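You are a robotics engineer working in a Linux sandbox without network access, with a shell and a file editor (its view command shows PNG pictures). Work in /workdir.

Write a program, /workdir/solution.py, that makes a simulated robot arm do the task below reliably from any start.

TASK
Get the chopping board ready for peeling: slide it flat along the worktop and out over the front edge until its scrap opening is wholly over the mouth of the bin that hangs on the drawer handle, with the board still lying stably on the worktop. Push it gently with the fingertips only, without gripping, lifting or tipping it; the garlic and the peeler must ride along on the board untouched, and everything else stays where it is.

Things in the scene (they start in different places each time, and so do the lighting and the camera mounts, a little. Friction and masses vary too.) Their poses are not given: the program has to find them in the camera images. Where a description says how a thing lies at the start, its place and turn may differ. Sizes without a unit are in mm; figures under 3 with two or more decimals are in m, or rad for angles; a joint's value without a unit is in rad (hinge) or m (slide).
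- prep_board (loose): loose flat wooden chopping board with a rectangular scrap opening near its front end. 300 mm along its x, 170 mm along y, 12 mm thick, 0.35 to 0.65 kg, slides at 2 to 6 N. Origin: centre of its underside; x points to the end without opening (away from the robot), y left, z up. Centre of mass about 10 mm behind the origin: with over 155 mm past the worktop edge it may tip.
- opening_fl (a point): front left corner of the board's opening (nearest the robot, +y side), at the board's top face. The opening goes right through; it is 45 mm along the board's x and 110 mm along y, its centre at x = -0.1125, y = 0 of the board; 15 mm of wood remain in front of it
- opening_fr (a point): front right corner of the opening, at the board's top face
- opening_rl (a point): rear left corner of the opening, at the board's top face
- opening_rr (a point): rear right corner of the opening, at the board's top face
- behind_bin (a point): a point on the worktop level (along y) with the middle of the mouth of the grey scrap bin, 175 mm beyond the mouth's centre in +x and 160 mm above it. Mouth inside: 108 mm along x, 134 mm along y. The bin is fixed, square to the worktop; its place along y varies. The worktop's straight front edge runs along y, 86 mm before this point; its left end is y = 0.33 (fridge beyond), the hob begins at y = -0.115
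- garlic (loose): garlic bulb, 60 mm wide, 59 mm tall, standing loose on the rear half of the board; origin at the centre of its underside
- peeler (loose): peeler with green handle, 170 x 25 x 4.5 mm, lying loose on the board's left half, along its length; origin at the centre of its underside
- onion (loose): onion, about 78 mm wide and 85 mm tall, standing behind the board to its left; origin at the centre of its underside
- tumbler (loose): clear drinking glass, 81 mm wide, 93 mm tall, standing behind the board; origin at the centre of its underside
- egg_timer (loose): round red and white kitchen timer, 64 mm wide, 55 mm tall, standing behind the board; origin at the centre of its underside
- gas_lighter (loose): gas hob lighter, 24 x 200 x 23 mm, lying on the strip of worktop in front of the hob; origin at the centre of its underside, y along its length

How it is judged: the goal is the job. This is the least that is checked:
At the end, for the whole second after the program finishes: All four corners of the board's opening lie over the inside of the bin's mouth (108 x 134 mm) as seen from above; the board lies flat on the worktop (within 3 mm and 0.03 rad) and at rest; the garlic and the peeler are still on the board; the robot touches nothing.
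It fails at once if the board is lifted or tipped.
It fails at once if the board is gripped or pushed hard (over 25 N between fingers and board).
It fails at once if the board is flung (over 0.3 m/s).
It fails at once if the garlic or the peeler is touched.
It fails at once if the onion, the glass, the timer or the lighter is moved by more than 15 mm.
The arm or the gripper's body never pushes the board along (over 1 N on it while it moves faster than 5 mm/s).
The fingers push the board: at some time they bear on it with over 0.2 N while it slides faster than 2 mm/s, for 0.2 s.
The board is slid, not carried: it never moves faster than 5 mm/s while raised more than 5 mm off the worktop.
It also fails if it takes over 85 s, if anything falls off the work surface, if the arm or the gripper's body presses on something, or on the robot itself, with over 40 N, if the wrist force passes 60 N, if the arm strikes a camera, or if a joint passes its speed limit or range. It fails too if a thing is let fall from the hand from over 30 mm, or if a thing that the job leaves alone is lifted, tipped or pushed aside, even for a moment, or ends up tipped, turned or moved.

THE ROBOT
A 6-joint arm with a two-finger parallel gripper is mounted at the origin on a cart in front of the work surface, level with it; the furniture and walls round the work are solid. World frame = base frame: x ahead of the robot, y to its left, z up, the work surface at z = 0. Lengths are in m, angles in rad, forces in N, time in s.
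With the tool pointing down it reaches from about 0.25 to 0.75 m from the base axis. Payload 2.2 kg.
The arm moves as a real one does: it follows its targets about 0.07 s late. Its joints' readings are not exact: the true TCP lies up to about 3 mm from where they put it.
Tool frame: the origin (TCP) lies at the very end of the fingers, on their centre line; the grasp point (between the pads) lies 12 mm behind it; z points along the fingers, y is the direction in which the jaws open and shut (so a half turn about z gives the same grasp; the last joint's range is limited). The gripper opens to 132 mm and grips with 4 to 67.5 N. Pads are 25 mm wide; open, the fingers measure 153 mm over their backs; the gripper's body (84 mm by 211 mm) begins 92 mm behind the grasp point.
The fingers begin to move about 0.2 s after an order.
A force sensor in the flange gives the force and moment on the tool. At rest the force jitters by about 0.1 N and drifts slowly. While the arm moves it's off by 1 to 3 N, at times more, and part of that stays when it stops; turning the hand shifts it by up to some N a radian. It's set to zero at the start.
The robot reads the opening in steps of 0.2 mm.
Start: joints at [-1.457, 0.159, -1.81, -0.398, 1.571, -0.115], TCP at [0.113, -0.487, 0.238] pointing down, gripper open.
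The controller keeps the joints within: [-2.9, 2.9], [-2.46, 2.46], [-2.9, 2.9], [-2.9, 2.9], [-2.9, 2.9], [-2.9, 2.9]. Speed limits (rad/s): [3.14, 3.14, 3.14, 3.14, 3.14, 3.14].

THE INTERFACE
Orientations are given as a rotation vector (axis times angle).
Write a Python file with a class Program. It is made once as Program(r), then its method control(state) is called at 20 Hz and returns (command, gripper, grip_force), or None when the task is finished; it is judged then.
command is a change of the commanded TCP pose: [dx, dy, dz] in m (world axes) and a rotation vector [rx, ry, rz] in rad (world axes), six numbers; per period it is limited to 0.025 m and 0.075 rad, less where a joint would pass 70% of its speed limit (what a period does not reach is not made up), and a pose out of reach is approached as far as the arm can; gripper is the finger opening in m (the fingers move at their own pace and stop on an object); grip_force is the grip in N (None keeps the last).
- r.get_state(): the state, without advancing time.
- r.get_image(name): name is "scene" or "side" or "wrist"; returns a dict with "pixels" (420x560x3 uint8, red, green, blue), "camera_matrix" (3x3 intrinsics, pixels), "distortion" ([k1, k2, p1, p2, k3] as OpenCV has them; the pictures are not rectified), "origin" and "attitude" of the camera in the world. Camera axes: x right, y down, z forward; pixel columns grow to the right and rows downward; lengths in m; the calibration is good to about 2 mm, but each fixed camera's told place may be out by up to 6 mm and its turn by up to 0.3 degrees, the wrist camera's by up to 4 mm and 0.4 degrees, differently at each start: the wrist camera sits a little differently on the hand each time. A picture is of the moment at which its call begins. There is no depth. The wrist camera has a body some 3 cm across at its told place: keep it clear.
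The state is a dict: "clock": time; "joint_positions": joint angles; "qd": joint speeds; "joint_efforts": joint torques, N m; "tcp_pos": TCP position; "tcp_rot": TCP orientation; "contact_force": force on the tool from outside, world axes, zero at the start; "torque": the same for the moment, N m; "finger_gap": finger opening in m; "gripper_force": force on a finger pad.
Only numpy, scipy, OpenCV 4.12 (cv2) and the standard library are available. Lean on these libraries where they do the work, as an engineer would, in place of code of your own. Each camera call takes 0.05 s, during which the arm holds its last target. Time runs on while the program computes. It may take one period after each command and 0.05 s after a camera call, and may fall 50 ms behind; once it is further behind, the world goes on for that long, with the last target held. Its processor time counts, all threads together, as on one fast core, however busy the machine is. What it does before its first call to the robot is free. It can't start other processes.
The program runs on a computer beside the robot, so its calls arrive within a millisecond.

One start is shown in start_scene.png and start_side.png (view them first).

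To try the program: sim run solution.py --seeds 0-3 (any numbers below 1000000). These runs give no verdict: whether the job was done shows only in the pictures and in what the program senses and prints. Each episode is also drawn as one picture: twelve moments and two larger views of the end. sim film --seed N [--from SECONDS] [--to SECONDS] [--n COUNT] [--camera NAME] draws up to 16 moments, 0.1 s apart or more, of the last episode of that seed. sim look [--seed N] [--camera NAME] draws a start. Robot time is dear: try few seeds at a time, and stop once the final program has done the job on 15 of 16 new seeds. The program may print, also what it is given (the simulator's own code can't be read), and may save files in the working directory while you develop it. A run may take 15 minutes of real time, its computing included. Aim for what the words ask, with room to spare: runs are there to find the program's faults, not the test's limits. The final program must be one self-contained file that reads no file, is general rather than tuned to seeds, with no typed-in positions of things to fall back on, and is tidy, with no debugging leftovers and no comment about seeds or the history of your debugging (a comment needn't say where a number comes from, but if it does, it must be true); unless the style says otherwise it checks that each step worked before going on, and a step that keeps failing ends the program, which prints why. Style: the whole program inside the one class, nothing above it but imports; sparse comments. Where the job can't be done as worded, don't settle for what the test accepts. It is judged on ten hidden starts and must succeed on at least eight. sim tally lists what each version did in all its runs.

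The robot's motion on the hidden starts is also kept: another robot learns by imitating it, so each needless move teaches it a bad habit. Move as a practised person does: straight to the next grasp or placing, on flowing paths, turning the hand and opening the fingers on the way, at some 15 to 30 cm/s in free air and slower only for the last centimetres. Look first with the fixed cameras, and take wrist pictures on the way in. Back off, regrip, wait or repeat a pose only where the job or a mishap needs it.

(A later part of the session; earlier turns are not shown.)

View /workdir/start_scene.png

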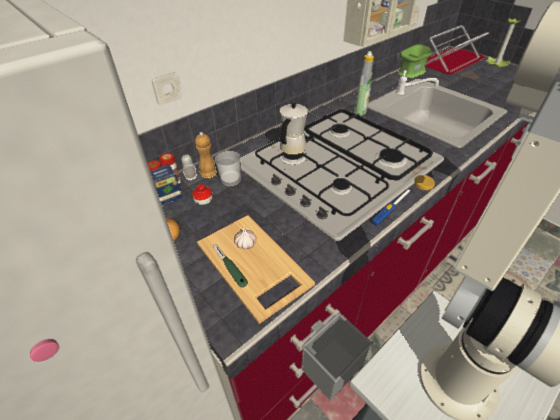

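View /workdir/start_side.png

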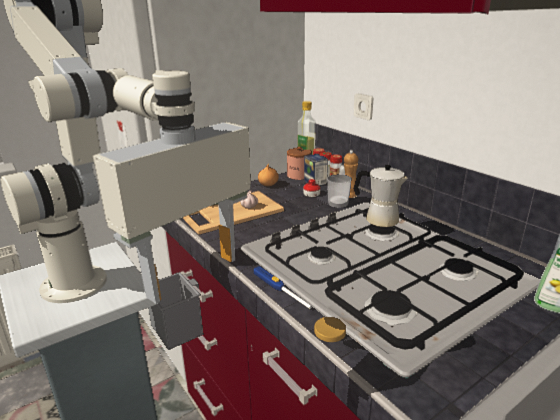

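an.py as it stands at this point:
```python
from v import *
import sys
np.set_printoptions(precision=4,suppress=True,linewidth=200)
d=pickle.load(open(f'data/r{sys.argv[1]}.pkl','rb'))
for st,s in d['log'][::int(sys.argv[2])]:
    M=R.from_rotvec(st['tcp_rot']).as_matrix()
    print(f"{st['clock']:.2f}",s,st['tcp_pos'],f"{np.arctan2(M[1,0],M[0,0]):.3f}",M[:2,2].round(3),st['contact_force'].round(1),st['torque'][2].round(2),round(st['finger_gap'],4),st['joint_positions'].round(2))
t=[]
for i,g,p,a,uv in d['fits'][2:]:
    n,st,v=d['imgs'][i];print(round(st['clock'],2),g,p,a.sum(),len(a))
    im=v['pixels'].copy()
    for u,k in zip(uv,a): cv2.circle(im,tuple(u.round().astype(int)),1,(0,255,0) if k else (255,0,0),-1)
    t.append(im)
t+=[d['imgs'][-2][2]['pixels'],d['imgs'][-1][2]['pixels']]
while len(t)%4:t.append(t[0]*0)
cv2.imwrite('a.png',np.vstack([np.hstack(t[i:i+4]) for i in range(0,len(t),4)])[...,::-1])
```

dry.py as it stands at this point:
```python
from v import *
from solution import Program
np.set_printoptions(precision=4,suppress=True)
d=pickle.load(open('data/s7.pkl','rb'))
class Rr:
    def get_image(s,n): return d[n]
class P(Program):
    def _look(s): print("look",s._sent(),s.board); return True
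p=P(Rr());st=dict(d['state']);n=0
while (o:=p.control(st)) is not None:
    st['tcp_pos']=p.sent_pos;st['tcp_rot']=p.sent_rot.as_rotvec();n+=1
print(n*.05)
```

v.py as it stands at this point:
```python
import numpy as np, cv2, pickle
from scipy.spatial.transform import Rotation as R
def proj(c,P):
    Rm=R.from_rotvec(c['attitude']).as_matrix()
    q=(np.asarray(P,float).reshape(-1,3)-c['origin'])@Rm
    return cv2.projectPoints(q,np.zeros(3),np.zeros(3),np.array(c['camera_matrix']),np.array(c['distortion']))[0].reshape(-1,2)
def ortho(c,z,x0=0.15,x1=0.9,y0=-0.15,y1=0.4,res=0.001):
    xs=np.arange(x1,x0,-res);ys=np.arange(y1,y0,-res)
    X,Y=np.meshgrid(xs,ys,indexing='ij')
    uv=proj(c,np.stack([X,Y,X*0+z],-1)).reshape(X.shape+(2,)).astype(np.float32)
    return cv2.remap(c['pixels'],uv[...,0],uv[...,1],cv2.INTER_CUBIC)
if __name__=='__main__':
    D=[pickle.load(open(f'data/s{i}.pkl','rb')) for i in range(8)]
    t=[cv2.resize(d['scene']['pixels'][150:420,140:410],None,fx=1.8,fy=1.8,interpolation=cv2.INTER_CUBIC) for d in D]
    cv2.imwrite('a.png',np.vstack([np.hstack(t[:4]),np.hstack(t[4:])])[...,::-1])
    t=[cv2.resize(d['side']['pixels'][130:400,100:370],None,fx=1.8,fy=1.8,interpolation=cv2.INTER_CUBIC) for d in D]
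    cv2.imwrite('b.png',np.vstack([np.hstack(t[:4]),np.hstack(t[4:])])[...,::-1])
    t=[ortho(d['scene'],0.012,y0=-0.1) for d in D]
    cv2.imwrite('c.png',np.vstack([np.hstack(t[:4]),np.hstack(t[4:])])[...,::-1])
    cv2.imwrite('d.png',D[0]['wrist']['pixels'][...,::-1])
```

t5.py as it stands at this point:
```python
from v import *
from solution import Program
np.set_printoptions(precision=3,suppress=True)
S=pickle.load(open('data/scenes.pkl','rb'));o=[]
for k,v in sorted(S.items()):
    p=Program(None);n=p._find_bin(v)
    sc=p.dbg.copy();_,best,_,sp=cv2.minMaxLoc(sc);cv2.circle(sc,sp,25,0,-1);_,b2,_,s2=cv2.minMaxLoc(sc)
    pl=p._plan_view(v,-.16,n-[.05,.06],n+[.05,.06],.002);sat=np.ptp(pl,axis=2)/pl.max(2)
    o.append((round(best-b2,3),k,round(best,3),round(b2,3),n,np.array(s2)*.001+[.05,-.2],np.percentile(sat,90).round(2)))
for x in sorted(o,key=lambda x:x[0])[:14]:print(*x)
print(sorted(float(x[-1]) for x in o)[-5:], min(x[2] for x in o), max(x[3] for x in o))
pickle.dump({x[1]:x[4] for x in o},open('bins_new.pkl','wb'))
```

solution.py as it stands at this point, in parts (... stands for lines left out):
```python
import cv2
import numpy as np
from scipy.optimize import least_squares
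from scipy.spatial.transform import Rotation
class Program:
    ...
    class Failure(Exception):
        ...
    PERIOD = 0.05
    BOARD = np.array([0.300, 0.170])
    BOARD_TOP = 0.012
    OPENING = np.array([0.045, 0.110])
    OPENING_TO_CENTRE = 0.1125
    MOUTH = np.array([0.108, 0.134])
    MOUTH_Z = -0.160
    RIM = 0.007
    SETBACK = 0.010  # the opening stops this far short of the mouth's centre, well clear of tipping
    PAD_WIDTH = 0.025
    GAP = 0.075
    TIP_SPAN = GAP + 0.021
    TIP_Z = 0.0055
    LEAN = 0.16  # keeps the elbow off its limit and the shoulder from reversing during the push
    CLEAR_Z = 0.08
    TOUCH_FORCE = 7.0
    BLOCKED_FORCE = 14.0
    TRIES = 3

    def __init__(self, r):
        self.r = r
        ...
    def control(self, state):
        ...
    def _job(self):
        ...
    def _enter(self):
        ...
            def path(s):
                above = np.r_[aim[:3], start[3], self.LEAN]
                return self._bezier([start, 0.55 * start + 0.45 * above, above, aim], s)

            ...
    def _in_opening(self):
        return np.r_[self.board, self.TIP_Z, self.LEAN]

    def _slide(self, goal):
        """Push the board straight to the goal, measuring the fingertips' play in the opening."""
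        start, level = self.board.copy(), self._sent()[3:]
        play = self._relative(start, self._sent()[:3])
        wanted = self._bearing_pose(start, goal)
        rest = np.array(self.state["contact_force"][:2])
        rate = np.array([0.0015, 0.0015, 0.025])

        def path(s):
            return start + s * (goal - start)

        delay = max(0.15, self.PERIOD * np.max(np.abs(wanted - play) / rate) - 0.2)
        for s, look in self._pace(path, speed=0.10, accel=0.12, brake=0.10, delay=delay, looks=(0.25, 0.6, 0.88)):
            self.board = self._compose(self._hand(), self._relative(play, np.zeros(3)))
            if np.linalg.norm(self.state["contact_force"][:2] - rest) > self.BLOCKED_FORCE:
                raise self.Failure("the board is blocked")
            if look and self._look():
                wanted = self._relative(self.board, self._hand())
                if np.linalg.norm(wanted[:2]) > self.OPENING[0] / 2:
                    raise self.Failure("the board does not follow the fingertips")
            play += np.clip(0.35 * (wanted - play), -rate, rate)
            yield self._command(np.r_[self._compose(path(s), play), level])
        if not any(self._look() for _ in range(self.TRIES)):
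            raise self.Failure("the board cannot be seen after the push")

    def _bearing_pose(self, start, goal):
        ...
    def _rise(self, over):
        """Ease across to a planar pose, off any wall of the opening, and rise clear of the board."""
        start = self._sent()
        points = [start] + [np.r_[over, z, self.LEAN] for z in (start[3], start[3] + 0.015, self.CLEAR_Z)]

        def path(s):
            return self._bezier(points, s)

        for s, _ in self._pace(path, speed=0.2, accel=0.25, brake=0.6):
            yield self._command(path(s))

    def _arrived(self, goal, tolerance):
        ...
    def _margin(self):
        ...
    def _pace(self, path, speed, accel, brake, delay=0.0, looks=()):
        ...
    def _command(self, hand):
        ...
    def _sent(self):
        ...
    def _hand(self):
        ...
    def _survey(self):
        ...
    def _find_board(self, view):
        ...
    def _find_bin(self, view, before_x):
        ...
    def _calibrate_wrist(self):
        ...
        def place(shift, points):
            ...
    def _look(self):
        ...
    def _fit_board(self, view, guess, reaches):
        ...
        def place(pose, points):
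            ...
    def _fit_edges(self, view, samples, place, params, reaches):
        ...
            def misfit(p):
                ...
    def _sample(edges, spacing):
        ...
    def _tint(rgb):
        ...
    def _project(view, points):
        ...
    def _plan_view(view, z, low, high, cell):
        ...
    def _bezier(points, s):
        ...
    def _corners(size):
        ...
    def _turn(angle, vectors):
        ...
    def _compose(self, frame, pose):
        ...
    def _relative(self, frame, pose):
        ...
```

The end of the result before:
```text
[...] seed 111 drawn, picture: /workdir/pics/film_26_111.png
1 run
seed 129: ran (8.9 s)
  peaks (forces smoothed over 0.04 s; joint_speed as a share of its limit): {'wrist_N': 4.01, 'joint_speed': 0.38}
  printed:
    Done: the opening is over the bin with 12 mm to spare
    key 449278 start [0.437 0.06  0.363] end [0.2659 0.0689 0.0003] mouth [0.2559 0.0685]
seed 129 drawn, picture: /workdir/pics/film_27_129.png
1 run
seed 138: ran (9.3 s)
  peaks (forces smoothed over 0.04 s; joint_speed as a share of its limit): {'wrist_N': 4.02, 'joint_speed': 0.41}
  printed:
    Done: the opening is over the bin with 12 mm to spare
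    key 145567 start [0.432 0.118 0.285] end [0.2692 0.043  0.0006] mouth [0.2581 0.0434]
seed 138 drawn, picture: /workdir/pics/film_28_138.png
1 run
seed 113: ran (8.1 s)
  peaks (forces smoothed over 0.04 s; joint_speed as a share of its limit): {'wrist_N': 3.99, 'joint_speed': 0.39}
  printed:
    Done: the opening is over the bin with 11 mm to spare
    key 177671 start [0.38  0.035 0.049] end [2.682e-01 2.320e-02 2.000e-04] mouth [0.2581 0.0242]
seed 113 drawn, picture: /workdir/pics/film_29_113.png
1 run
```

```bash
cd /workdir; python3 ev.py 412045 449278 145567 177671; python3 an.py 177671 1 | sed -n '50,200p' | cut -c1-125; sim film --seed 138 --from 3 --to 8.5 --n 12 --camera side
```

View /workdir/pics/film_28_138.png

View /workdir/b.png

```text
412045 move [126.9 -15.4] 0.06 | scene end-bin (array([10.3, -0.1]), -0.017) | z [4.2 7.7] F 3.4 dz 0.0002 q3 -2.79 fit 95
449278 move [182.5  -3.1] 0.36 | scene end-bin (array([8.5, 0. ]), -0.007) | z [3.8 7.7] F 3.0 dz 0.0004 q3 -2.78 fit 100
145567 move [182.8  77.3] 0.29 | scene end-bin (array([11.1,  0.7]), -0.003) | z [4.4 7.4] F 4.8 dz 0.0004 q3 -2.77 fit 101
177671 move [125.2   9.2] 0.05 | scene end-bin (array([ 9.6, -0.6]), -0.009) | z [4.2 7.9] F 3.2 dz 0.0006 q3 -2.8 fit 103
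2.60 [0.3762 0.0198 0.0235 0.0812 0.1562] [0.3729 0.0102 0.107 ] -0.003 [-0.141 -0.   ] [-2.9 -0.7  1.3] -0.23 0.0749 [-0.11 
2.65 [0.3777 0.0226 0.0313 0.0729 0.1571] [0.3753 0.0145 0.0979] 0.009 [-0.143 -0.002] [-3.3 -0.5  0.6] -0.26 0.0749 [-0.1   
2.70 [0.3789 0.0249 0.0376 0.0649 0.1578] [0.3774 0.018  0.0892] 0.019 [-0.144 -0.003] [-4.5 -0.6  0.5] -0.24 0.0749 [-0.09  
2.75 [0.3803 0.0275 0.0447 0.0537 0.1586] [0.3791 0.021  0.0807] 0.028 [-0.145 -0.004] [-3.9 -0.7  0.1] -0.24 0.0749 [-0.08  
2.80 [0.3815 0.0298 0.0495 0.0436 0.1591] [0.3807 0.0235 0.0725] 0.035 [-0.145 -0.005] [-4.3 -1.5 -0.3] -0.25 0.0749 [-0.08  
2.90 [0.3821 0.031  0.0517 0.0375 0.1594] [0.3811 0.0271 0.057 ] 0.044 [-0.151 -0.006] [-5.7 -1.3  1. ] -0.24 0.0749 [-0.07  
2.95 [0.3825 0.0318 0.0534 0.0318 0.1596] [0.3831 0.0285 0.0516] 0.048 [-0.148 -0.007] [-4.6  0.3  1.8] -0.24 0.0749 [-0.06  
3.00 [0.3828 0.0324 0.0546 0.0268 0.1597] [0.3845 0.0298 0.0451] 0.052 [-0.146 -0.008] [-4.4  0.7  0.8] -0.27 0.0749 [-0.06  
3.05 [0.383  0.0328 0.0555 0.0222 0.1598] [0.3846 0.0308 0.0387] 0.055 [-0.148 -0.008] [-3.7 -1.2  1.2] -0.27 0.0749 [-0.06  
3.10 [0.3831 0.033  0.0561 0.0182 0.1599] [0.3847 0.0315 0.0331] 0.056 [-0.149 -0.008] [-3.8 -1.3  0.9] -0.25 0.0749 [-0.06  
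3.15 [0.3832 0.0332 0.0564 0.0148 0.16  ] [0.3849 0.032  0.0283] 0.058 [-0.149 -0.008] [-3.5 -0.7 -0.2] -0.26 0.0749 [-0.05  
3.20 [0.3832 0.0333 0.0566 0.0119 0.16  ] [0.3851 0.0323 0.0241] 0.058 [-0.15  -0.008] [-3.5 -0.6  0. ] -0.22 0.0749 [-0.05  
3.25 [0.3833 0.0333 0.0568 0.0095 0.16  ] [0.3853 0.0325 0.0205] 0.059 [-0.15  -0.009] [-4. -1.  1.] -0.26 0.0749 [-0.05  0.4
3.30 [0.3833 0.0334 0.0568 0.0079 0.16  ] [0.3854 0.0326 0.0172] 0.058 [-0.15  -0.009] [-4.1 -0.5  0.8] -0.25 0.0749 [-0.05  
3.35 [0.3833 0.0334 0.0568 0.0065 0.16  ] [0.3852 0.0327 0.0141] 0.058 [-0.151 -0.009] [-3.5 -0.5  0.4] -0.24 0.0749 [-0.05  
3.40 [0.3833 0.0334 0.0568 0.0055 0.16  ] [0.3847 0.0328 0.0115] 0.058 [-0.152 -0.009] [-4.1 -0.2  0.7] -0.24 0.0749 [-0.05  
3.45 [0.3818 0.0333 0.0568 0.0055 0.16  ] [0.3843 0.0328 0.0095] 0.058 [-0.154 -0.009] [-4.4 -0.2  0.6] -0.24 0.0749 [-0.05  
3.50 [0.3803 0.0332 0.0568 0.0055 0.16  ] [0.384  0.0328 0.008 ] 0.057 [-0.154 -0.009] [-3.4 -1.1 -0.2] -0.24 0.0749 [-0.05  
3.55 [0.3788 0.0331 0.0568 0.0055 0.16  ] [0.3831 0.0328 0.0072] 0.057 [-0.155 -0.009] [-3.9 -1.1 -0.3] -0.26 0.0749 [-0.05  
3.60 [0.3769 0.033  0.0566 0.0055 0.16  ] [0.3813 0.0328 0.0066] 0.057 [-0.156 -0.009] [-3.7 -1.1  0.7] -0.21 0.0749 [-0.05  
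3.65 [0.3749 0.0329 0.0563 0.0055 0.16  ] [0.3791 0.0329 0.0059] 0.058 [-0.158 -0.009] [-3.8 -1.1 -0.1] -0.24 0.0749 [-0.05  
3.70 [0.3731 0.0328 0.0559 0.0055 0.16  ] [0.3767 0.033  0.0052] 0.058 [-0.16  -0.009] [-2.8 -0.6  0.4] -0.22 0.0749 [-0.05  
3.75 [0.3713 0.0326 0.0553 0.0055 0.16  ] [0.3742 0.0332 0.0045] 0.058 [-0.162 -0.009] [-3.3 -0.6  0.9] -0.22 0.0749 [-0.05  
3.80 [0.3693 0.0325 0.0545 0.0055 0.16  ] [0.3719 0.0333 0.0042] 0.058 [-0.163 -0.009] [-3.2 -0.7 -1.5] -0.16 0.0749 [-0.05  
3.85 [0.3673 0.0323 0.0536 0.0055 0.16  ] [0.3705 0.0333 0.0045] 0.058 [-0.162 -0.009] [-2.3 -0.5 -0.7] -0.24 0.0749 [-0.05  
3.90 [0.365  0.0322 0.0526 0.0055 0.16  ] [0.369  0.0334 0.0049] 0.058 [-0.16  -0.009] [-2.5 -0.3 -1.1] -0.24 0.0749 [-0.05  
3.95 [0.3625 0.032  0.0514 0.0055 0.16  ] [0.3673 0.0335 0.0053] 0.058 [-0.159 -0.009] [-2.8 -0.4 -1.2] -0.24 0.0749 [-0.05  
4.00 [0.3597 0.0318 0.0501 0.0055 0.16  ] [0.3652 0.0336 0.0056] 0.057 [-0.158 -0.009] [-2.3  0.1 -1.4] -0.25 0.0749 [-0.05  
4.05 [0.3566 0.0316 0.0486 0.0055 0.16  ] [0.3629 0.0334 0.0058] 0.057 [-0.158 -0.009] [-1.8  0.4 -0.4] -0.23 0.0749 [-0.05  
4.10 [0.3533 0.0313 0.0469 0.0055 0.16  ] [0.3602 0.033  0.006 ] 0.055 [-0.158 -0.009] [-2.4 -0.1 -1.1] -0.19 0.0749 [-0.05  
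4.15 [0.3496 0.031  0.0451 0.0055 0.16  ] [0.3573 0.0325 0.0061] 0.053 [-0.158 -0.009] [-3.  -0.6 -1.4] -0.21 0.0749 [-0.06  
4.20 [0.3437 0.0306 0.0422 0.0055 0.16  ] [0.354  0.032  0.0062] 0.051 [-0.157 -0.008] [-1.9 -0.8  0.1] -0.2 0.0749 [-0.06  0
4.25 [0.3366 0.03   0.0392 0.0055 0.16  ] [0.3505 0.0314 0.0063] 0.049 [-0.157 -0.008] [-2.  -0.5 -0.7] -0.2 0.0749 [-0.06  0
4.35 [0.3316 0.0296 0.037  0.0055 0.16  ] [0.3423 0.0305 0.0062] 0.044 [-0.158 -0.007] [-1.8 -0.2  0. ] -0.22 0.0749 [-0.06  
4.40 [0.3265 0.0292 0.0347 0.0055 0.16  ] [0.3393 0.03   0.0066] 0.042 [-0.155 -0.007] [-1.2  0.5 -0.8] -0.17 0.0749 [-0.07  
4.45 [0.3214 0.0288 0.0323 0.0055 0.16  ] [0.334  0.0294 0.0066] 0.039 [-0.155 -0.007] [-3.1 -1.1 -1. ] -0.2 0.0749 [-0.07  0
4.50 [0.3163 0.0284 0.0299 0.0055 0.16  ] [0.3283 0.029  0.0065] 0.037 [-0.156 -0.006] [-4.6 -0.6  0.2] -0.22 0.0749 [-0.07  
4.55 [0.3113 0.028  0.0275 0.0055 0.16  ] [0.3231 0.0286 0.0066] 0.034 [-0.156 -0.006] [-3.5 -1.7 -0.3] -0.19 0.0749 [-0.07  
4.60 [0.3039 0.0275 0.0238 0.0055 0.16  ] [0.318  0.0282 0.0066] 0.032 [-0.156 -0.005] [-2.4 -1.3 -0.2] -0.2 0.0749 [-0.08  0
4.65 [0.2969 0.0269 0.0207 0.0055 0.16  ] [0.313  0.0278 0.0066] 0.029 [-0.156 -0.005] [-2.5  0.1 -0.5] -0.23 0.0749 [-0.08  
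4.75 [0.2925 0.0266 0.0188 0.0055 0.16  ] [0.3024 0.0272 0.0062] 0.025 [-0.159 -0.004] [-2.9 -0.6  0.4] -0.22 0.0749 [-0.08  
4.80 [0.2884 0.0262 0.0169 0.0055 0.16  ] [0.2993 0.0267 0.0066] 0.022 [-0.156 -0.004] [-1.5 -1.5 -1.3] -0.16 0.0749 [-0.09  
4.85 [0.2846 0.0259 0.0151 0.0055 0.16  ] [0.2946 0.0263 0.0067] 0.019 [-0.156 -0.003] [-2.1 -0.4  0.2] -0.2 0.0749 [-0.09  0
4.90 [0.281  0.0257 0.0134 0.0055 0.16  ] [0.2898 0.026  0.0066] 0.017 [-0.156 -0.003] [-3.1  0.1  0.1] -0.23 0.0749 [-0.09  
4.95 [0.2777 0.0254 0.0118 0.0055 0.16  ] [0.2858 0.0257 0.0066] 0.014 [-0.156 -0.003] [-1.  -0.9 -0.5] -0.17 0.0749 [-0.09  
5.00 [0.2746 0.0252 0.0103 0.0055 0.16  ] [0.2822 0.0254 0.0066] 0.012 [-0.156 -0.002] [-2.  -0.9 -0.1] -0.17 0.0749 [-0.1   
5.05 [0.2704 0.0249 0.0082 0.0055 0.16  ] [0.2788 0.0251 0.0066] 0.011 [-0.156 -0.002] [-2.5 -0.7 -0.9] -0.2 0.0749 [-0.1   0
5.10 [0.2669 0.0246 0.0067 0.0055 0.16  ] [0.2756 0.0249 0.0067] 0.010 [-0.156 -0.002] [-2.9 -0.4 -0.6] -0.2 0.0749 [-0.1   0
5.20 [0.2649 0.0244 0.0058 0.0055 0.16  ] [0.2699 0.0244 0.0069] 0.007 [-0.156 -0.002] [-2.8  0.   0. ] -0.21 0.0749 [-0.1   
5.25 [0.2631 0.0243 0.0049 0.0055 0.16  ] [0.2687 0.0241 0.0074] 0.006 [-0.154 -0.002] [-1.4  0.  -0.6] -0.17 0.0749 [-0.11  
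5.30 [0.2615 0.0241 0.0042 0.0055 0.16  ] [0.267  0.0239 0.0078] 0.005 [-0.152 -0.002] [-2.7 -0.3 -0.5] -0.19 0.0749 [-0.11  
5.35 [0.2602 0.024  0.0036 0.0055 0.16  ] [0.265  0.0237 0.0079] 0.005 [-0.151 -0.001] [-3.2 -0.2 -0.6] -0.19 0.0749 [-0.11  
5.40 [0.2591 0.0239 0.0031 0.0055 0.16  ] [0.2632 0.0236 0.0078] 0.004 [-0.152 -0.001] [-2.4 -0.6  0.7] -0.2 0.0749 [-0.11  0
5.45 [0.2583 0.0239 0.0027 0.0055 0.16  ] [0.2619 0.0234 0.0077] 0.003 [-0.152 -0.001] [-2.1 -0.1  2.3] -0.2 0.0749 [-0.11  0
5.50 [0.2577 0.0238 0.0024 0.0055 0.16  ] [0.2609 0.0233 0.0075] 0.003 [-0.152 -0.001] [-1.3 -0.3  2.5] -0.2 0.0749 [-0.11  0
5.55 [0.2573 0.0238 0.0022 0.0055 0.16  ] [0.2599 0.0232 0.0073] 0.002 [-0.152 -0.001] [-1.4 -0.1  2.8] -0.19 0.0749 [-0.11  
5.60 [0.2572 0.0238 0.0022 0.0055 0.16  ] [0.259  0.0232 0.0071] 0.002 [-0.154 -0.001] [-1.3 -0.2  3.1] -0.22 0.0749 [-0.11  
5.65 [0.2577 0.0238 0.0021 0.0055 0.16  ] [0.2582 0.0232 0.0069] 0.002 [-0.155 -0.001] [-1.6 -0.3  2.6] -0.21 0.0749 [-0.11  
5.75 [0.2588 0.0238 0.0019 0.0056 0.16  ] [0.2577 0.0232 0.0067] 0.002 [-0.156 -0.001] [-1.4 -0.4  3. ] -0.23 0.0749 [-0.11  
5.80 [0.2605 0.0238 0.0016 0.006  0.16  ] [0.2577 0.0232 0.0067] 0.002 [-0.156 -0.001] [-1.2 -0.5  3.2] -0.23 0.0749 [-0.11  
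5.85 [0.2625 0.0238 0.0012 0.0071 0.16  ] [0.2576 0.0232 0.0066] 0.002 [-0.156 -0.001] [-1.  -0.8  4.1] -0.24 0.0749 [-0.11  
5.90 [0.2644 0.0237 0.0008 0.0093 0.16  ] [0.257  0.0233 0.0058] 0.002 [-0.162 -0.   ] [-2.2 -0.2  2.3] -0.26 0.0749 [-0.11  
5.95 [0.2659 0.0237 0.0005 0.0126 0.16  ] [0.257  0.0233 0.0054] 0.002 [-0.169  0.001] [-4.1 -0.8  0.1] -0.23 0.0749 [-0.11  
6.00 [0.2669 0.0237 0.0003 0.0166 0.16  ] [0.258  0.0232 0.0064] 0.002 [-0.173  0.001] [-3.3 -0.3  0.2] -0.22 0.0749 [-0.11  
6.05 [0.2677 0.0237 0.0002 0.0214 0.16  ] [0.2595 0.023  0.0089] 0.001 [-0.174  0.001] [-3.5 -0.6 -0.4] -0.23 0.0749 [-0.11  
6.10 [0.2682 0.0237 0.0001 0.0269 0.16  ] [0.2608 0.0228 0.0126] 0.001 [-0.174  0.001] [-3.2 -0.9  0.6] -0.23 0.0749 [-0.11  
6.15 [0.2685 0.0237 0.     0.0329 0.16  ] [0.2618 0.0227 0.0171] 0.000 [-0.173  0.001] [-3.  -0.8  0.6] -0.24 0.0749 [-0.11  
6.20 [0.2687 0.0237 0.     0.0396 0.16  ] [0.2624 0.0227 0.0223] -0.000 [-0.173  0.001] [-4.7 -0.9  0.6] -0.24 0.0749 [-0.11 
6.25 [ 0.2689  0.0237 -0.      0.0469  0.16  ] [0.2628 0.0226 0.028 ] -0.000 [-0.173  0.001] [-3.9 -1.  -0. ] -0.24 0.0749 [-
6.30 [ 0.2689  0.0237 -0.      0.0549  0.16  ] [0.263  0.0226 0.0344] -0.000 [-0.174  0.001] [-4.4 -0.9  0.7] -0.23 0.0749 [-
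6.35 [ 0.269   0.0237 -0.      0.0628  0.16  ] [0.2632 0.0226 0.0414] -0.000 [-0.174  0.001] [-3.9 -0.6  0.3] -0.26 0.0749 [-
6.40 [ 0.269   0.0237 -0.      0.0692  0.16  ] [0.2634 0.0226 0.049 ] -0.001 [-0.174  0.001] [-3.7 -0.6 -0.3] -0.21 0.0749 [-
6.45 [ 0.269   0.0237 -0.      0.0742  0.16  ] [0.2639 0.0225 0.057 ] -0.001 [-0.172  0.001] [-4.1  0.4  0.5] -0.23 0.0749 [-
6.50 [ 0.269   0.0237 -0.      0.0776  0.16  ] [0.2648 0.0224 0.0645] -0.001 [-0.169  0.001] [-5.3  0.7  0.6] -0.24 0.0749 [-
6.55 [ 0.269   0.0237 -0.      0.0795  0.16  ] [0.2656 0.0223 0.0706] -0.001 [-0.166  0.   ] [-3.6 -0.2  0.6] -0.21 0.0749 [-
6.60 [ 0.269   0.0237 -0.      0.08    0.16  ] [0.2661 0.0223 0.0748] -0.001 [-0.165  0.   ] [-3.1 -0.8  1.1] -0.25 0.0749 [-
6.65 [ 0.269   0.0237 -0.      0.08    0.16  ] [0.2662 0.0222 0.0773] -0.001 [-0.164  0.   ] [-4.1 -0.9  0.8] -0.23 0.0749 [-
2.3 [0.3802 0.0352 0.0489 0.    ] [0.3827 0.0321 0.0573 0.002 ] 136 213
2.8 [0.3827 0.0321 0.0573 0.    ] [0.3833 0.0334 0.0568 0.0022] 119 205
4.25 [0.3605 0.0319 0.049  0.    ] [0.3615 0.0321 0.0482 0.0017] 103 205
4.65 [0.3239 0.0283 0.0287 0.    ] [0.3241 0.0284 0.0278 0.0017] 104 205
5.1 [0.2867 0.0253 0.0079 0.    ] [0.2864 0.0253 0.0073 0.0014] 104 205
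5.65 [ 0.2698  0.0236 -0.0001  0.    ] [ 0.269   0.0237 -0.      0.0011] 103 205
6.65 [ 0.269   0.0237 -0.      0.    ] [0.2682 0.0232 0.0002 0.0016] 116 205
picture: /workdir/pics/part_0_138.png
```

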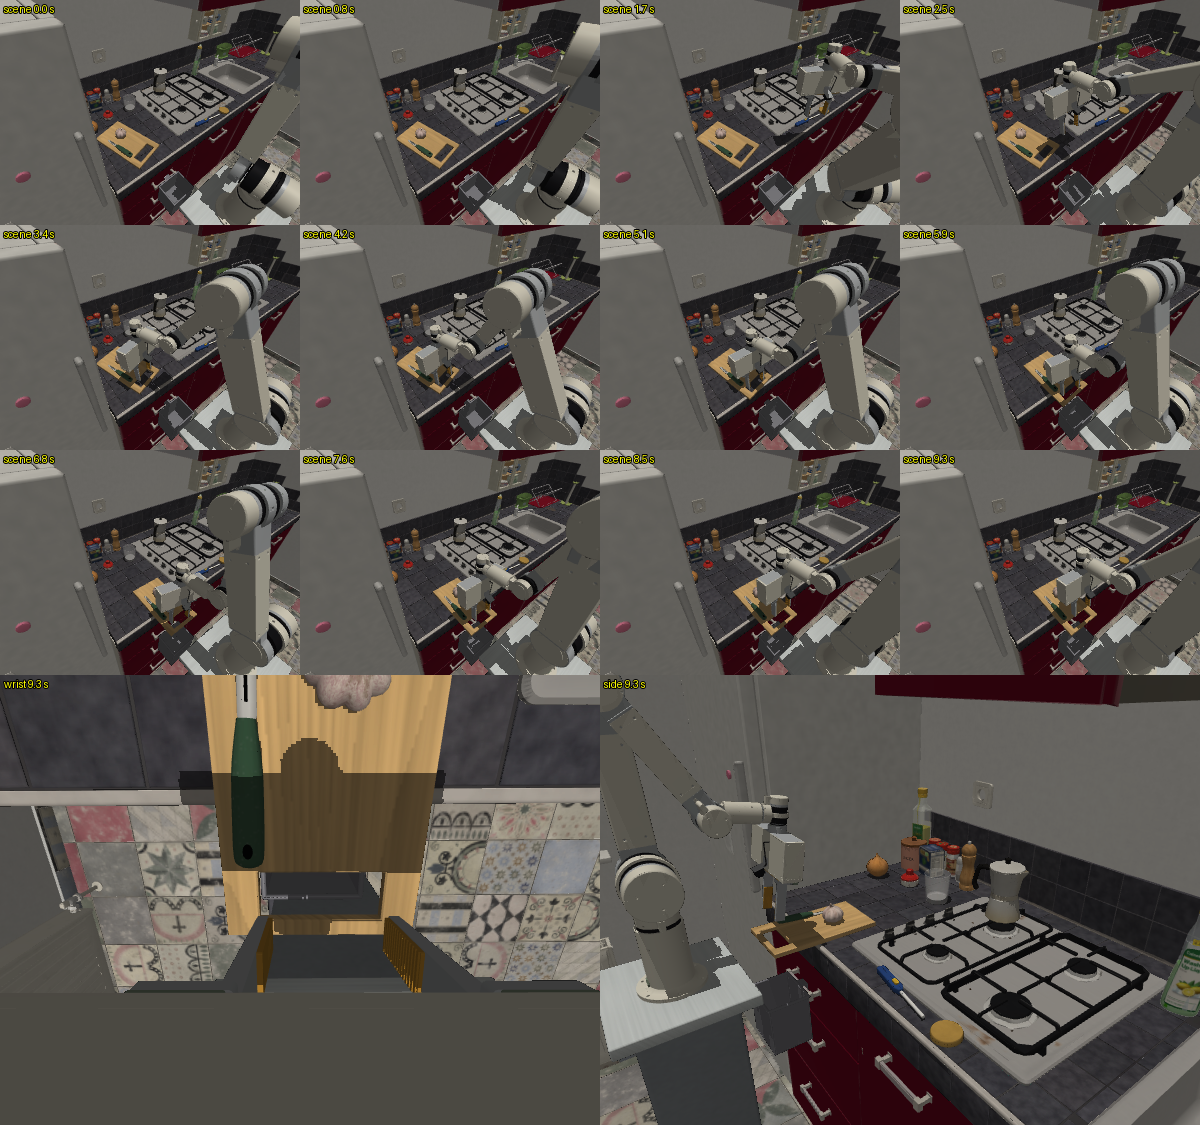

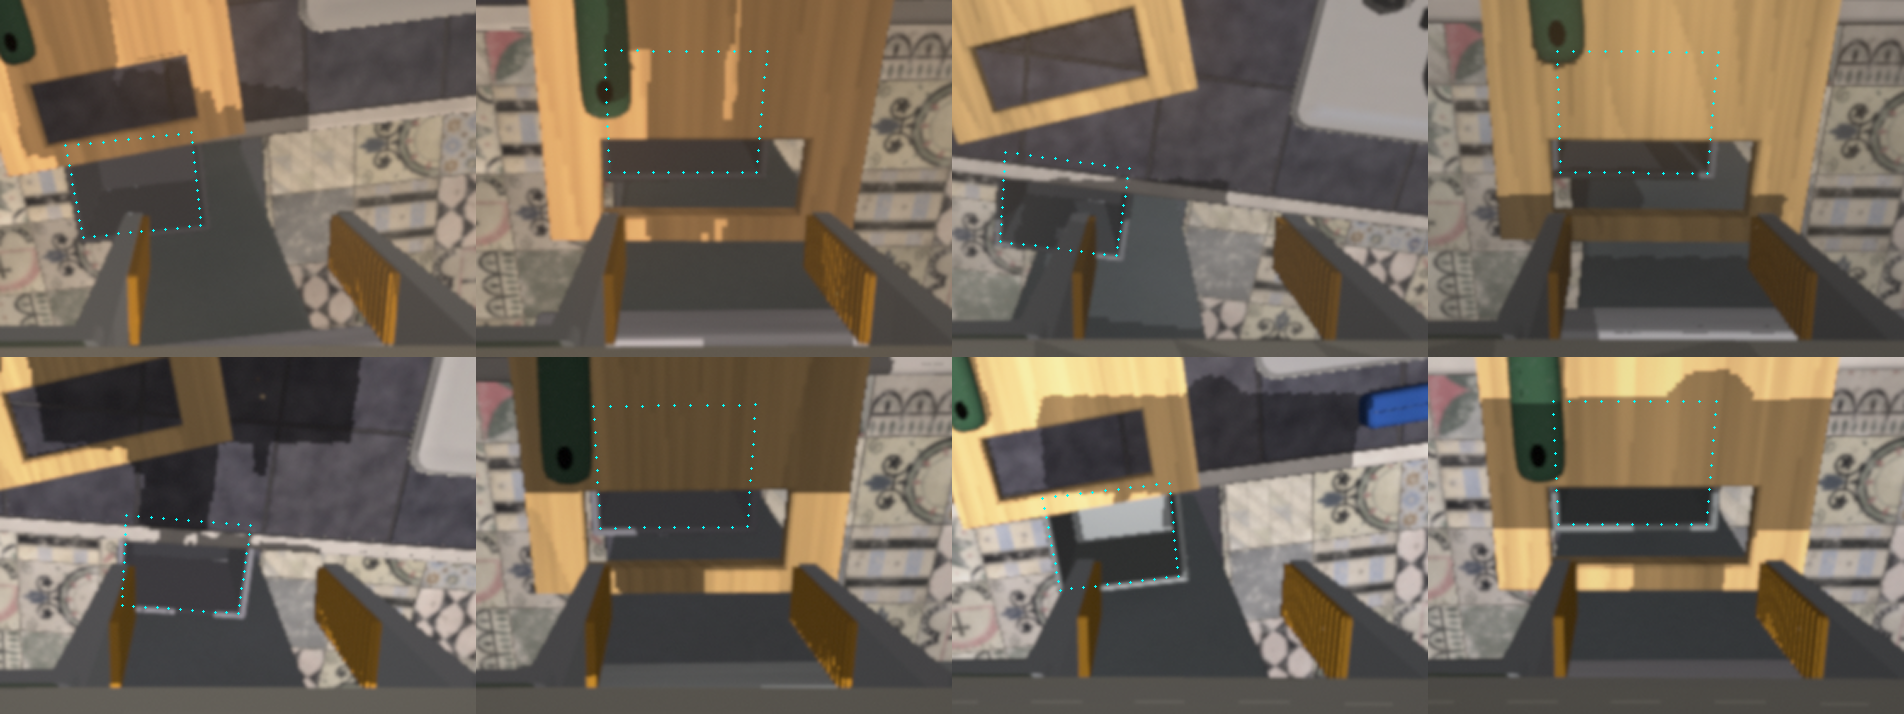

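```bash
cd /workdir; python3 - <<'E'
s=open('solution.py').read()
def rep(a,b):
    global s
    assert s.count(a)==1,a
    s=s.replace(a,b)
rep("    LEAN = 0.16  # keeps the elbow off its limit and the shoulder from reversing during the push\n",
"""    # Leaning keeps the elbow off its limit and the shoulder from reversing, which would bob the fingertips.
    FIRST_LEAN, LAST_LEAN = 0.15, 0.195
""")
rep("start[3], self.LEAN]\n                return","start[3], self.FIRST_LEAN]\n                return")
rep("self.TIP_Z, self.LEAN]","self.TIP_Z, self.FIRST_LEAN]")
rep("np.r_[over, z, self.LEAN]","np.r_[over, z, start[4]]")
rep("start, level = self.board.copy(), self._sent()[3:]","start, start_lean = self.board.copy(), self._sent()[4]")
rep("            yield self._command(np.r_[self._compose(path(s), play), level])","""            lean = start_lean + s ** 2 * (self.LAST_LEAN - start_lean)
            yield self._command(np.r_[self._compose(path(s), play), self.TIP_Z, lean])""")
rep("SETBACK = 0.010","SETBACK = 0.012")
open('solution.py','w').write(s)
E
python3 dry.py | tail -2
cat > t7.py <<'E'
from v import *
from solution import Program
S=pickle.load(open('data/scenes.pkl','rb'));o=[]
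class Rr:
    def __init__(s,d): s.d=d
    def get_image(s,n): return s.d
for k,v in S.items():
    p=Program(Rr(v));b,n=p._survey();pl=p._plan_view(v,.015,np.array([.3,-.15]),(.75,.3),.001)
    r,c=np.nonzero((pl[...,1]>pl[...,0]*1.15)&(pl[...,1]>pl[...,2]*1.05));L=p._turn(-b[2],np.c_[c,r]*.001+[.3,-.15]-b[:2]);L=L[(abs(L[:,1])<.08)&(L[:,0]>.015)&(L[:,0]<.2)]
    e=np.percentile(L[:,0],.5);o.append((round((e-.0225)*1e3,1),k,round(L[L[:,0]<e+.01,1].mean(),3),p._bearing_pose(b,np.r_[n+[.012,0],0]).round(2),(b[:2]-n).round(3)))
for x in sorted(o,key=lambda x:x[0])[:14]:print(*x)
print(sorted([(round(abs(x[4][1])/x[4][0],2),x[1]) for x in o])[-5:])
E
python3 t7.py; cat solution.py tail.py > dev.py; sim run dev.py --seeds 113 ; python3 an.py 177671 1 | sed -n '62,122p' | cut -c1-125
```

```text
Done: the opening is over the bin with 12 mm to spare
7.25
10.1 137 0.05 [-0.01  0.    0.  ] [0.194 0.036]
10.3 138 0.058 [ 0.    0.   -0.21] [0.19  0.078]
12.7 113 0.053 [-0.01  0.    0.  ] [0.125 0.01 ]
14.3 5 0.062 [-0.01  0.    0.  ] [0.186 0.007]
16.1 121 0.046 [-0.01  0.    0.  ] [ 0.199 -0.011]
16.4 110 0.054 [-0.01  0.    0.  ] [ 0.199 -0.02 ]
17.2 107 0.059 [-0.01  0.    0.  ] [0.202 0.043]
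18.2 136 0.06 [-0.01  0.    0.  ] [ 0.127 -0.018]
20.0 115 0.055 [-0.01  0.    0.  ] [0.168 0.014]
20.7 111 0.046 [-0.01  0.    0.  ] [ 0.127 -0.015]
20.7 117 0.055 [-0.01  0.    0.  ] [0.188 0.006]
20.7 134 0.053 [-0.01  0.    0.  ] [ 0.199 -0.023]
22.1 127 0.05 [-0.01  0.    0.  ] [ 0.13  -0.026]
22.7 124 0.057 [-0.01  0.    0.  ] [0.213 0.018]
[(np.float64(0.5), 100), (np.float64(0.5), 101), (np.float64(0.52), 103), (np.float64(0.71), 105), (np.float64(0.74), 7)]
seed 113: ran (8.05 s)
  peaks (forces smoothed over 0.04 s; joint_speed as a share of its limit): {'wrist_N': 3.98, 'joint_speed': 0.36}
  printed:
    Done: the opening is over the bin with 11 mm to spare
    key 177671 start [0.38  0.035 0.049] end [0.2706 0.023  0.0034] mouth [0.2581 0.0242]
seed 113 drawn, picture: /workdir/pics/film_30_113.png
1 run
3.25 [0.3833 0.0333 0.0569 0.0095 0.15  ] [0.3853 0.0324 0.0205] 0.059 [-0.14  -0.008] [-4.1 -1.   1. ] -0.26 0.0749 [-0.05  
3.30 [0.3833 0.0333 0.0569 0.0079 0.15  ] [0.3854 0.0325 0.0172] 0.058 [-0.14  -0.008] [-4.1 -0.6  0.8] -0.25 0.0749 [-0.05  
3.35 [0.3833 0.0333 0.057  0.0065 0.15  ] [0.3852 0.0326 0.0142] 0.058 [-0.14  -0.008] [-3.6 -0.5  0.3] -0.24 0.0749 [-0.05  
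3.40 [0.3833 0.0333 0.057  0.0055 0.15  ] [0.3848 0.0327 0.0116] 0.058 [-0.142 -0.008] [-4.2 -0.2  0.7] -0.24 0.0749 [-0.05  
3.45 [0.3818 0.0333 0.057  0.0055 0.15  ] [0.3844 0.0328 0.0095] 0.058 [-0.144 -0.008] [-4.4 -0.3  0.6] -0.25 0.0749 [-0.05  
3.50 [0.3803 0.0332 0.057  0.0055 0.15  ] [0.3841 0.0328 0.008 ] 0.058 [-0.144 -0.008] [-3.5 -1.1 -0.2] -0.24 0.0749 [-0.05  
3.55 [0.3788 0.0331 0.057  0.0055 0.15  ] [0.3831 0.0328 0.0072] 0.058 [-0.145 -0.008] [-4.  -1.1 -0.3] -0.26 0.0749 [-0.05  
3.60 [0.3769 0.033  0.0568 0.0055 0.15  ] [0.3813 0.0328 0.0067] 0.058 [-0.146 -0.009] [-3.7 -1.1  0.7] -0.21 0.0749 [-0.05  
3.65 [0.3749 0.0328 0.0565 0.0055 0.15  ] [0.3791 0.0329 0.006 ] 0.058 [-0.148 -0.009] [-3.9 -1.1 -0.1] -0.24 0.0749 [-0.05  
3.70 [0.3731 0.0327 0.056  0.0055 0.15  ] [0.3768 0.033  0.0053] 0.058 [-0.15  -0.008] [-2.9 -0.6  0.4] -0.22 0.0749 [-0.05  
3.75 [0.3713 0.0326 0.0554 0.0055 0.15  ] [0.3742 0.0331 0.0046] 0.058 [-0.152 -0.008] [-3.3 -0.6  1.1] -0.22 0.0749 [-0.05  
3.80 [0.3694 0.0325 0.0546 0.0055 0.1501] [0.3719 0.0332 0.0042] 0.058 [-0.153 -0.008] [-3.4 -0.6 -1.4] -0.19 0.0749 [-0.05  
3.85 [0.3673 0.0323 0.0537 0.0055 0.1501] [0.3705 0.0333 0.0045] 0.058 [-0.152 -0.008] [-2.4 -0.5 -0.7] -0.25 0.0749 [-0.05  
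3.90 [0.365  0.0321 0.0526 0.0055 0.1503] [0.369  0.0334 0.0049] 0.058 [-0.151 -0.009] [-2.5 -0.3 -1.1] -0.25 0.0749 [-0.05  
3.95 [0.3625 0.0319 0.0514 0.0055 0.1504] [0.3672 0.0335 0.0053] 0.058 [-0.15  -0.009] [-2.8 -0.4 -1.3] -0.24 0.0749 [-0.05  
4.00 [0.3597 0.0317 0.05   0.0055 0.1507] [0.3652 0.0336 0.0056] 0.058 [-0.149 -0.009] [-2.4  0.2 -1.4] -0.25 0.0749 [-0.05  
4.05 [0.3566 0.0315 0.0485 0.0055 0.151 ] [0.3628 0.0334 0.0058] 0.057 [-0.149 -0.008] [-1.9  0.4 -0.4] -0.23 0.0749 [-0.05  
4.10 [0.3533 0.0312 0.0469 0.0055 0.1514] [0.3602 0.033  0.006 ] 0.055 [-0.149 -0.008] [-2.4 -0.1 -1.1] -0.19 0.0749 [-0.06  
4.15 [0.3497 0.031  0.045  0.0055 0.152 ] [0.3573 0.0325 0.0061] 0.053 [-0.149 -0.008] [-3.  -0.6 -1.5] -0.21 0.0749 [-0.06  
4.20 [0.3437 0.0305 0.042  0.0055 0.1531] [0.354  0.032  0.0062] 0.051 [-0.149 -0.008] [-1.9 -0.8  0.1] -0.2 0.0749 [-0.06  0
4.25 [0.3367 0.0299 0.039  0.0055 0.1546] [0.3505 0.0314 0.0063] 0.049 [-0.149 -0.007] [-2.  -0.5 -0.8] -0.2 0.0749 [-0.06  0
4.35 [0.3316 0.0295 0.0368 0.0055 0.1559] [0.3423 0.0305 0.0062] 0.044 [-0.152 -0.007] [-1.8 -0.2 -0.1] -0.22 0.0749 [-0.07  
4.40 [0.3265 0.0291 0.0345 0.0055 0.1575] [0.3392 0.03   0.0066] 0.042 [-0.15  -0.006] [-1.2  0.5 -0.9] -0.18 0.0749 [-0.07  
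4.45 [0.3214 0.0287 0.0321 0.0055 0.1592] [0.3339 0.0295 0.0066] 0.039 [-0.151 -0.006] [-3.1 -1.1 -1.2] -0.21 0.0749 [-0.07  
4.50 [0.3164 0.0283 0.0296 0.0055 0.161 ] [0.3282 0.029  0.0065] 0.037 [-0.153 -0.006] [-4.7 -0.7 -0.2] -0.22 0.0749 [-0.07  
4.55 [0.3114 0.0279 0.0271 0.0055 0.1631] [0.323  0.0286 0.0065] 0.034 [-0.155 -0.005] [-3.6 -1.7 -0.6] -0.2 0.0749 [-0.08  0
4.60 [0.304  0.0274 0.0235 0.0055 0.1664] [0.3179 0.0282 0.0065] 0.032 [-0.157 -0.005] [-2.5 -1.4 -0.8] -0.2 0.0749 [-0.08  0
4.65 [0.2972 0.0267 0.0212 0.0055 0.1698] [0.3127 0.0278 0.0065] 0.029 [-0.159 -0.004] [-2.6  0.  -1. ] -0.23 0.0749 [-0.08  
4.75 [0.2929 0.0263 0.0198 0.0055 0.1721] [0.3025 0.027  0.0062] 0.024 [-0.165 -0.004] [-2.6 -0.6  0.5] -0.2 0.0749 [-0.08  0
4.80 [0.289  0.026  0.0183 0.0055 0.1744] [0.2994 0.0266 0.0065] 0.022 [-0.165 -0.004] [-1.5 -1.5 -1.3] -0.17 0.0749 [-0.09  
4.85 [0.2852 0.0257 0.0167 0.0055 0.1766] [0.2948 0.0261 0.0066] 0.019 [-0.167 -0.003] [-2.  -0.4 -0.1] -0.19 0.0749 [-0.09  
4.90 [0.2818 0.0254 0.0151 0.0055 0.1788] [0.2901 0.0257 0.0064] 0.017 [-0.171 -0.003] [-3.2  0.  -0.5] -0.22 0.0749 [-0.09  
4.95 [0.2785 0.0251 0.0137 0.0055 0.1809] [0.2861 0.0254 0.0064] 0.015 [-0.173 -0.003] [-1.2 -1.  -1.1] -0.18 0.0749 [-0.09  
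5.00 [0.2755 0.0249 0.0122 0.0055 0.1829] [0.2825 0.025  0.0064] 0.014 [-0.175 -0.003] [-2.1 -1.  -0.7] -0.18 0.0749 [-0.1   
5.05 [0.2715 0.0246 0.0103 0.0055 0.1857] [0.2793 0.0247 0.0064] 0.013 [-0.177 -0.003] [-2.5 -0.7 -1. ] -0.19 0.0749 [-0.1   
5.10 [0.2681 0.0244 0.0077 0.0055 0.1882] [0.2762 0.0245 0.0064] 0.011 [-0.179 -0.002] [-2.7 -0.4 -0.6] -0.19 0.0749 [-0.1   
5.20 [0.2661 0.0243 0.0061 0.0055 0.1896] [0.2706 0.0241 0.0063] 0.009 [-0.184 -0.002] [-2.3  0.1  0.7] -0.21 0.0749 [-0.1   
5.25 [0.2644 0.0242 0.0048 0.0055 0.1909] [0.2691 0.0239 0.0064] 0.008 [-0.184 -0.002] [-1.3 -0.1 -0.4] -0.17 0.0749 [-0.1   
5.30 [0.2629 0.0241 0.0038 0.0055 0.1921] [0.267  0.0238 0.0065] 0.007 [-0.185 -0.001] [-2.7 -0.4 -0.4] -0.19 0.0749 [-0.11  
5.35 [0.2617 0.024  0.003  0.0055 0.193 ] [0.2649 0.0238 0.0064] 0.006 [-0.187 -0.001] [-3.1 -0.2 -0.3] -0.19 0.0749 [-0.11  
5.40 [0.2607 0.024  0.0024 0.0055 0.1938] [0.2632 0.0237 0.0064] 0.005 [-0.189 -0.001] [-2.5 -0.7 -0.7] -0.2 0.0749 [-0.11  0
5.45 [0.2599 0.0239 0.002  0.0055 0.1944] [0.2619 0.0235 0.0064] 0.004 [-0.19  -0.001] [-2.6 -0.3 -0.6] -0.19 0.0749 [-0.11  
5.50 [0.2595 0.0239 0.0017 0.0055 0.1947] [0.2609 0.0235 0.0064] 0.003 [-0.19  -0.001] [-2.3 -0.5 -1.2] -0.19 0.0749 [-0.11  
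5.55 [0.2592 0.0238 0.0015 0.0055 0.195 ] [0.2601 0.0234 0.0064] 0.003 [-0.191 -0.001] [-2.4 -0.1 -0.8] -0.17 0.0749 [-0.11  
5.60 [0.2596 0.0238 0.0016 0.0055 0.195 ] [0.2596 0.0234 0.0064] 0.003 [-0.191 -0.001] [-2.1 -0.1 -0.4] -0.19 0.0749 [-0.11  
5.70 [0.2607 0.0238 0.0017 0.0056 0.195 ] [0.2592 0.0234 0.0064] 0.002 [-0.192 -0.001] [-2.7 -0.2 -0.6] -0.2 0.0749 [-0.11  0
5.75 [0.2623 0.0238 0.0019 0.006  0.195 ] [0.2592 0.0234 0.0064] 0.002 [-0.192 -0.001] [-2.6 -0.  -0.4] -0.19 0.0749 [-0.11  
5.80 [0.2643 0.0238 0.0021 0.0072 0.195 ] [0.2592 0.0233 0.0065] 0.002 [-0.192 -0.001] [-2.9 -0.3  0.5] -0.2 0.0749 [-0.11  0
5.85 [0.2662 0.0237 0.0023 0.0095 0.195 ] [0.2593 0.0233 0.0065] 0.002 [-0.194 -0.   ] [-4.  -0.4  0.1] -0.21 0.0749 [-0.11  
5.90 [0.2676 0.0237 0.0025 0.0128 0.195 ] [0.2604 0.0232 0.007 ] 0.001 [-0.196 -0.   ] [-4.  -0.1  0.4] -0.25 0.0749 [-0.11  
5.95 [0.2686 0.0237 0.0026 0.0169 0.195 ] [0.2625 0.023  0.0087] 0.001 [-0.197 -0.   ] [-3.5 -1.   0.5] -0.23 0.0749 [-0.11  
6.00 [0.2693 0.0237 0.0027 0.0216 0.195 ] [0.2643 0.0228 0.0115] 0.001 [-0.197 -0.   ] [-3.  -0.3  0.6] -0.22 0.0749 [-0.11  
6.05 [0.2697 0.0237 0.0027 0.0271 0.195 ] [0.2656 0.0226 0.0153] 0.000 [-0.197 -0.   ] [-3.3 -0.6 -0.2] -0.23 0.0749 [-0.11  
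6.10 [0.2701 0.0237 0.0028 0.0331 0.195 ] [0.2664 0.0225 0.0198] 0.000 [-0.197 -0.   ] [-3.1 -0.9  0.8] -0.23 0.0749 [-0.11  
6.15 [0.2703 0.0237 0.0028 0.0398 0.195 ] [0.2669 0.0225 0.025 ] 0.000 [-0.197 -0.   ] [-3.  -0.8  0.7] -0.23 0.0749 [-0.11  
6.20 [0.2704 0.0237 0.0028 0.0472 0.195 ] [0.2672 0.0224 0.0307] 0.000 [-0.197 -0.   ] [-4.7 -1.   0.6] -0.23 0.0749 [-0.11  
6.25 [0.2705 0.0237 0.0028 0.0551 0.195 ] [0.2674 0.0224 0.0371] 0.000 [-0.197 -0.   ] [-3.8 -1.  -0. ] -0.24 0.0749 [-0.11  
6.30 [0.2705 0.0237 0.0028 0.063  0.195 ] [0.2675 0.0224 0.0442] 0.000 [-0.197 -0.   ] [-4.3 -0.9  0.8] -0.23 0.0749 [-0.11  
6.35 [0.2705 0.0237 0.0028 0.0694 0.195 ] [0.2677 0.0224 0.0518] 0.000 [-0.197 -0.   ] [-3.9 -0.5  0.5] -0.26 0.0749 [-0.11  
6.40 [0.2705 0.0237 0.0028 0.0743 0.195 ] [0.2681 0.0224 0.0598] 0.000 [-0.196 -0.   ] [-3.7 -0.6  0.3] -0.2 0.0749 [-0.11  0
6.45 [0.2705 0.0237 0.0028 0.0776 0.195 ] [0.2689 0.0223 0.0672] -0.000 [-0.193 -0.   ] [-3.9  0.3  1.1] -0.23 0.0749 [-0.11
```

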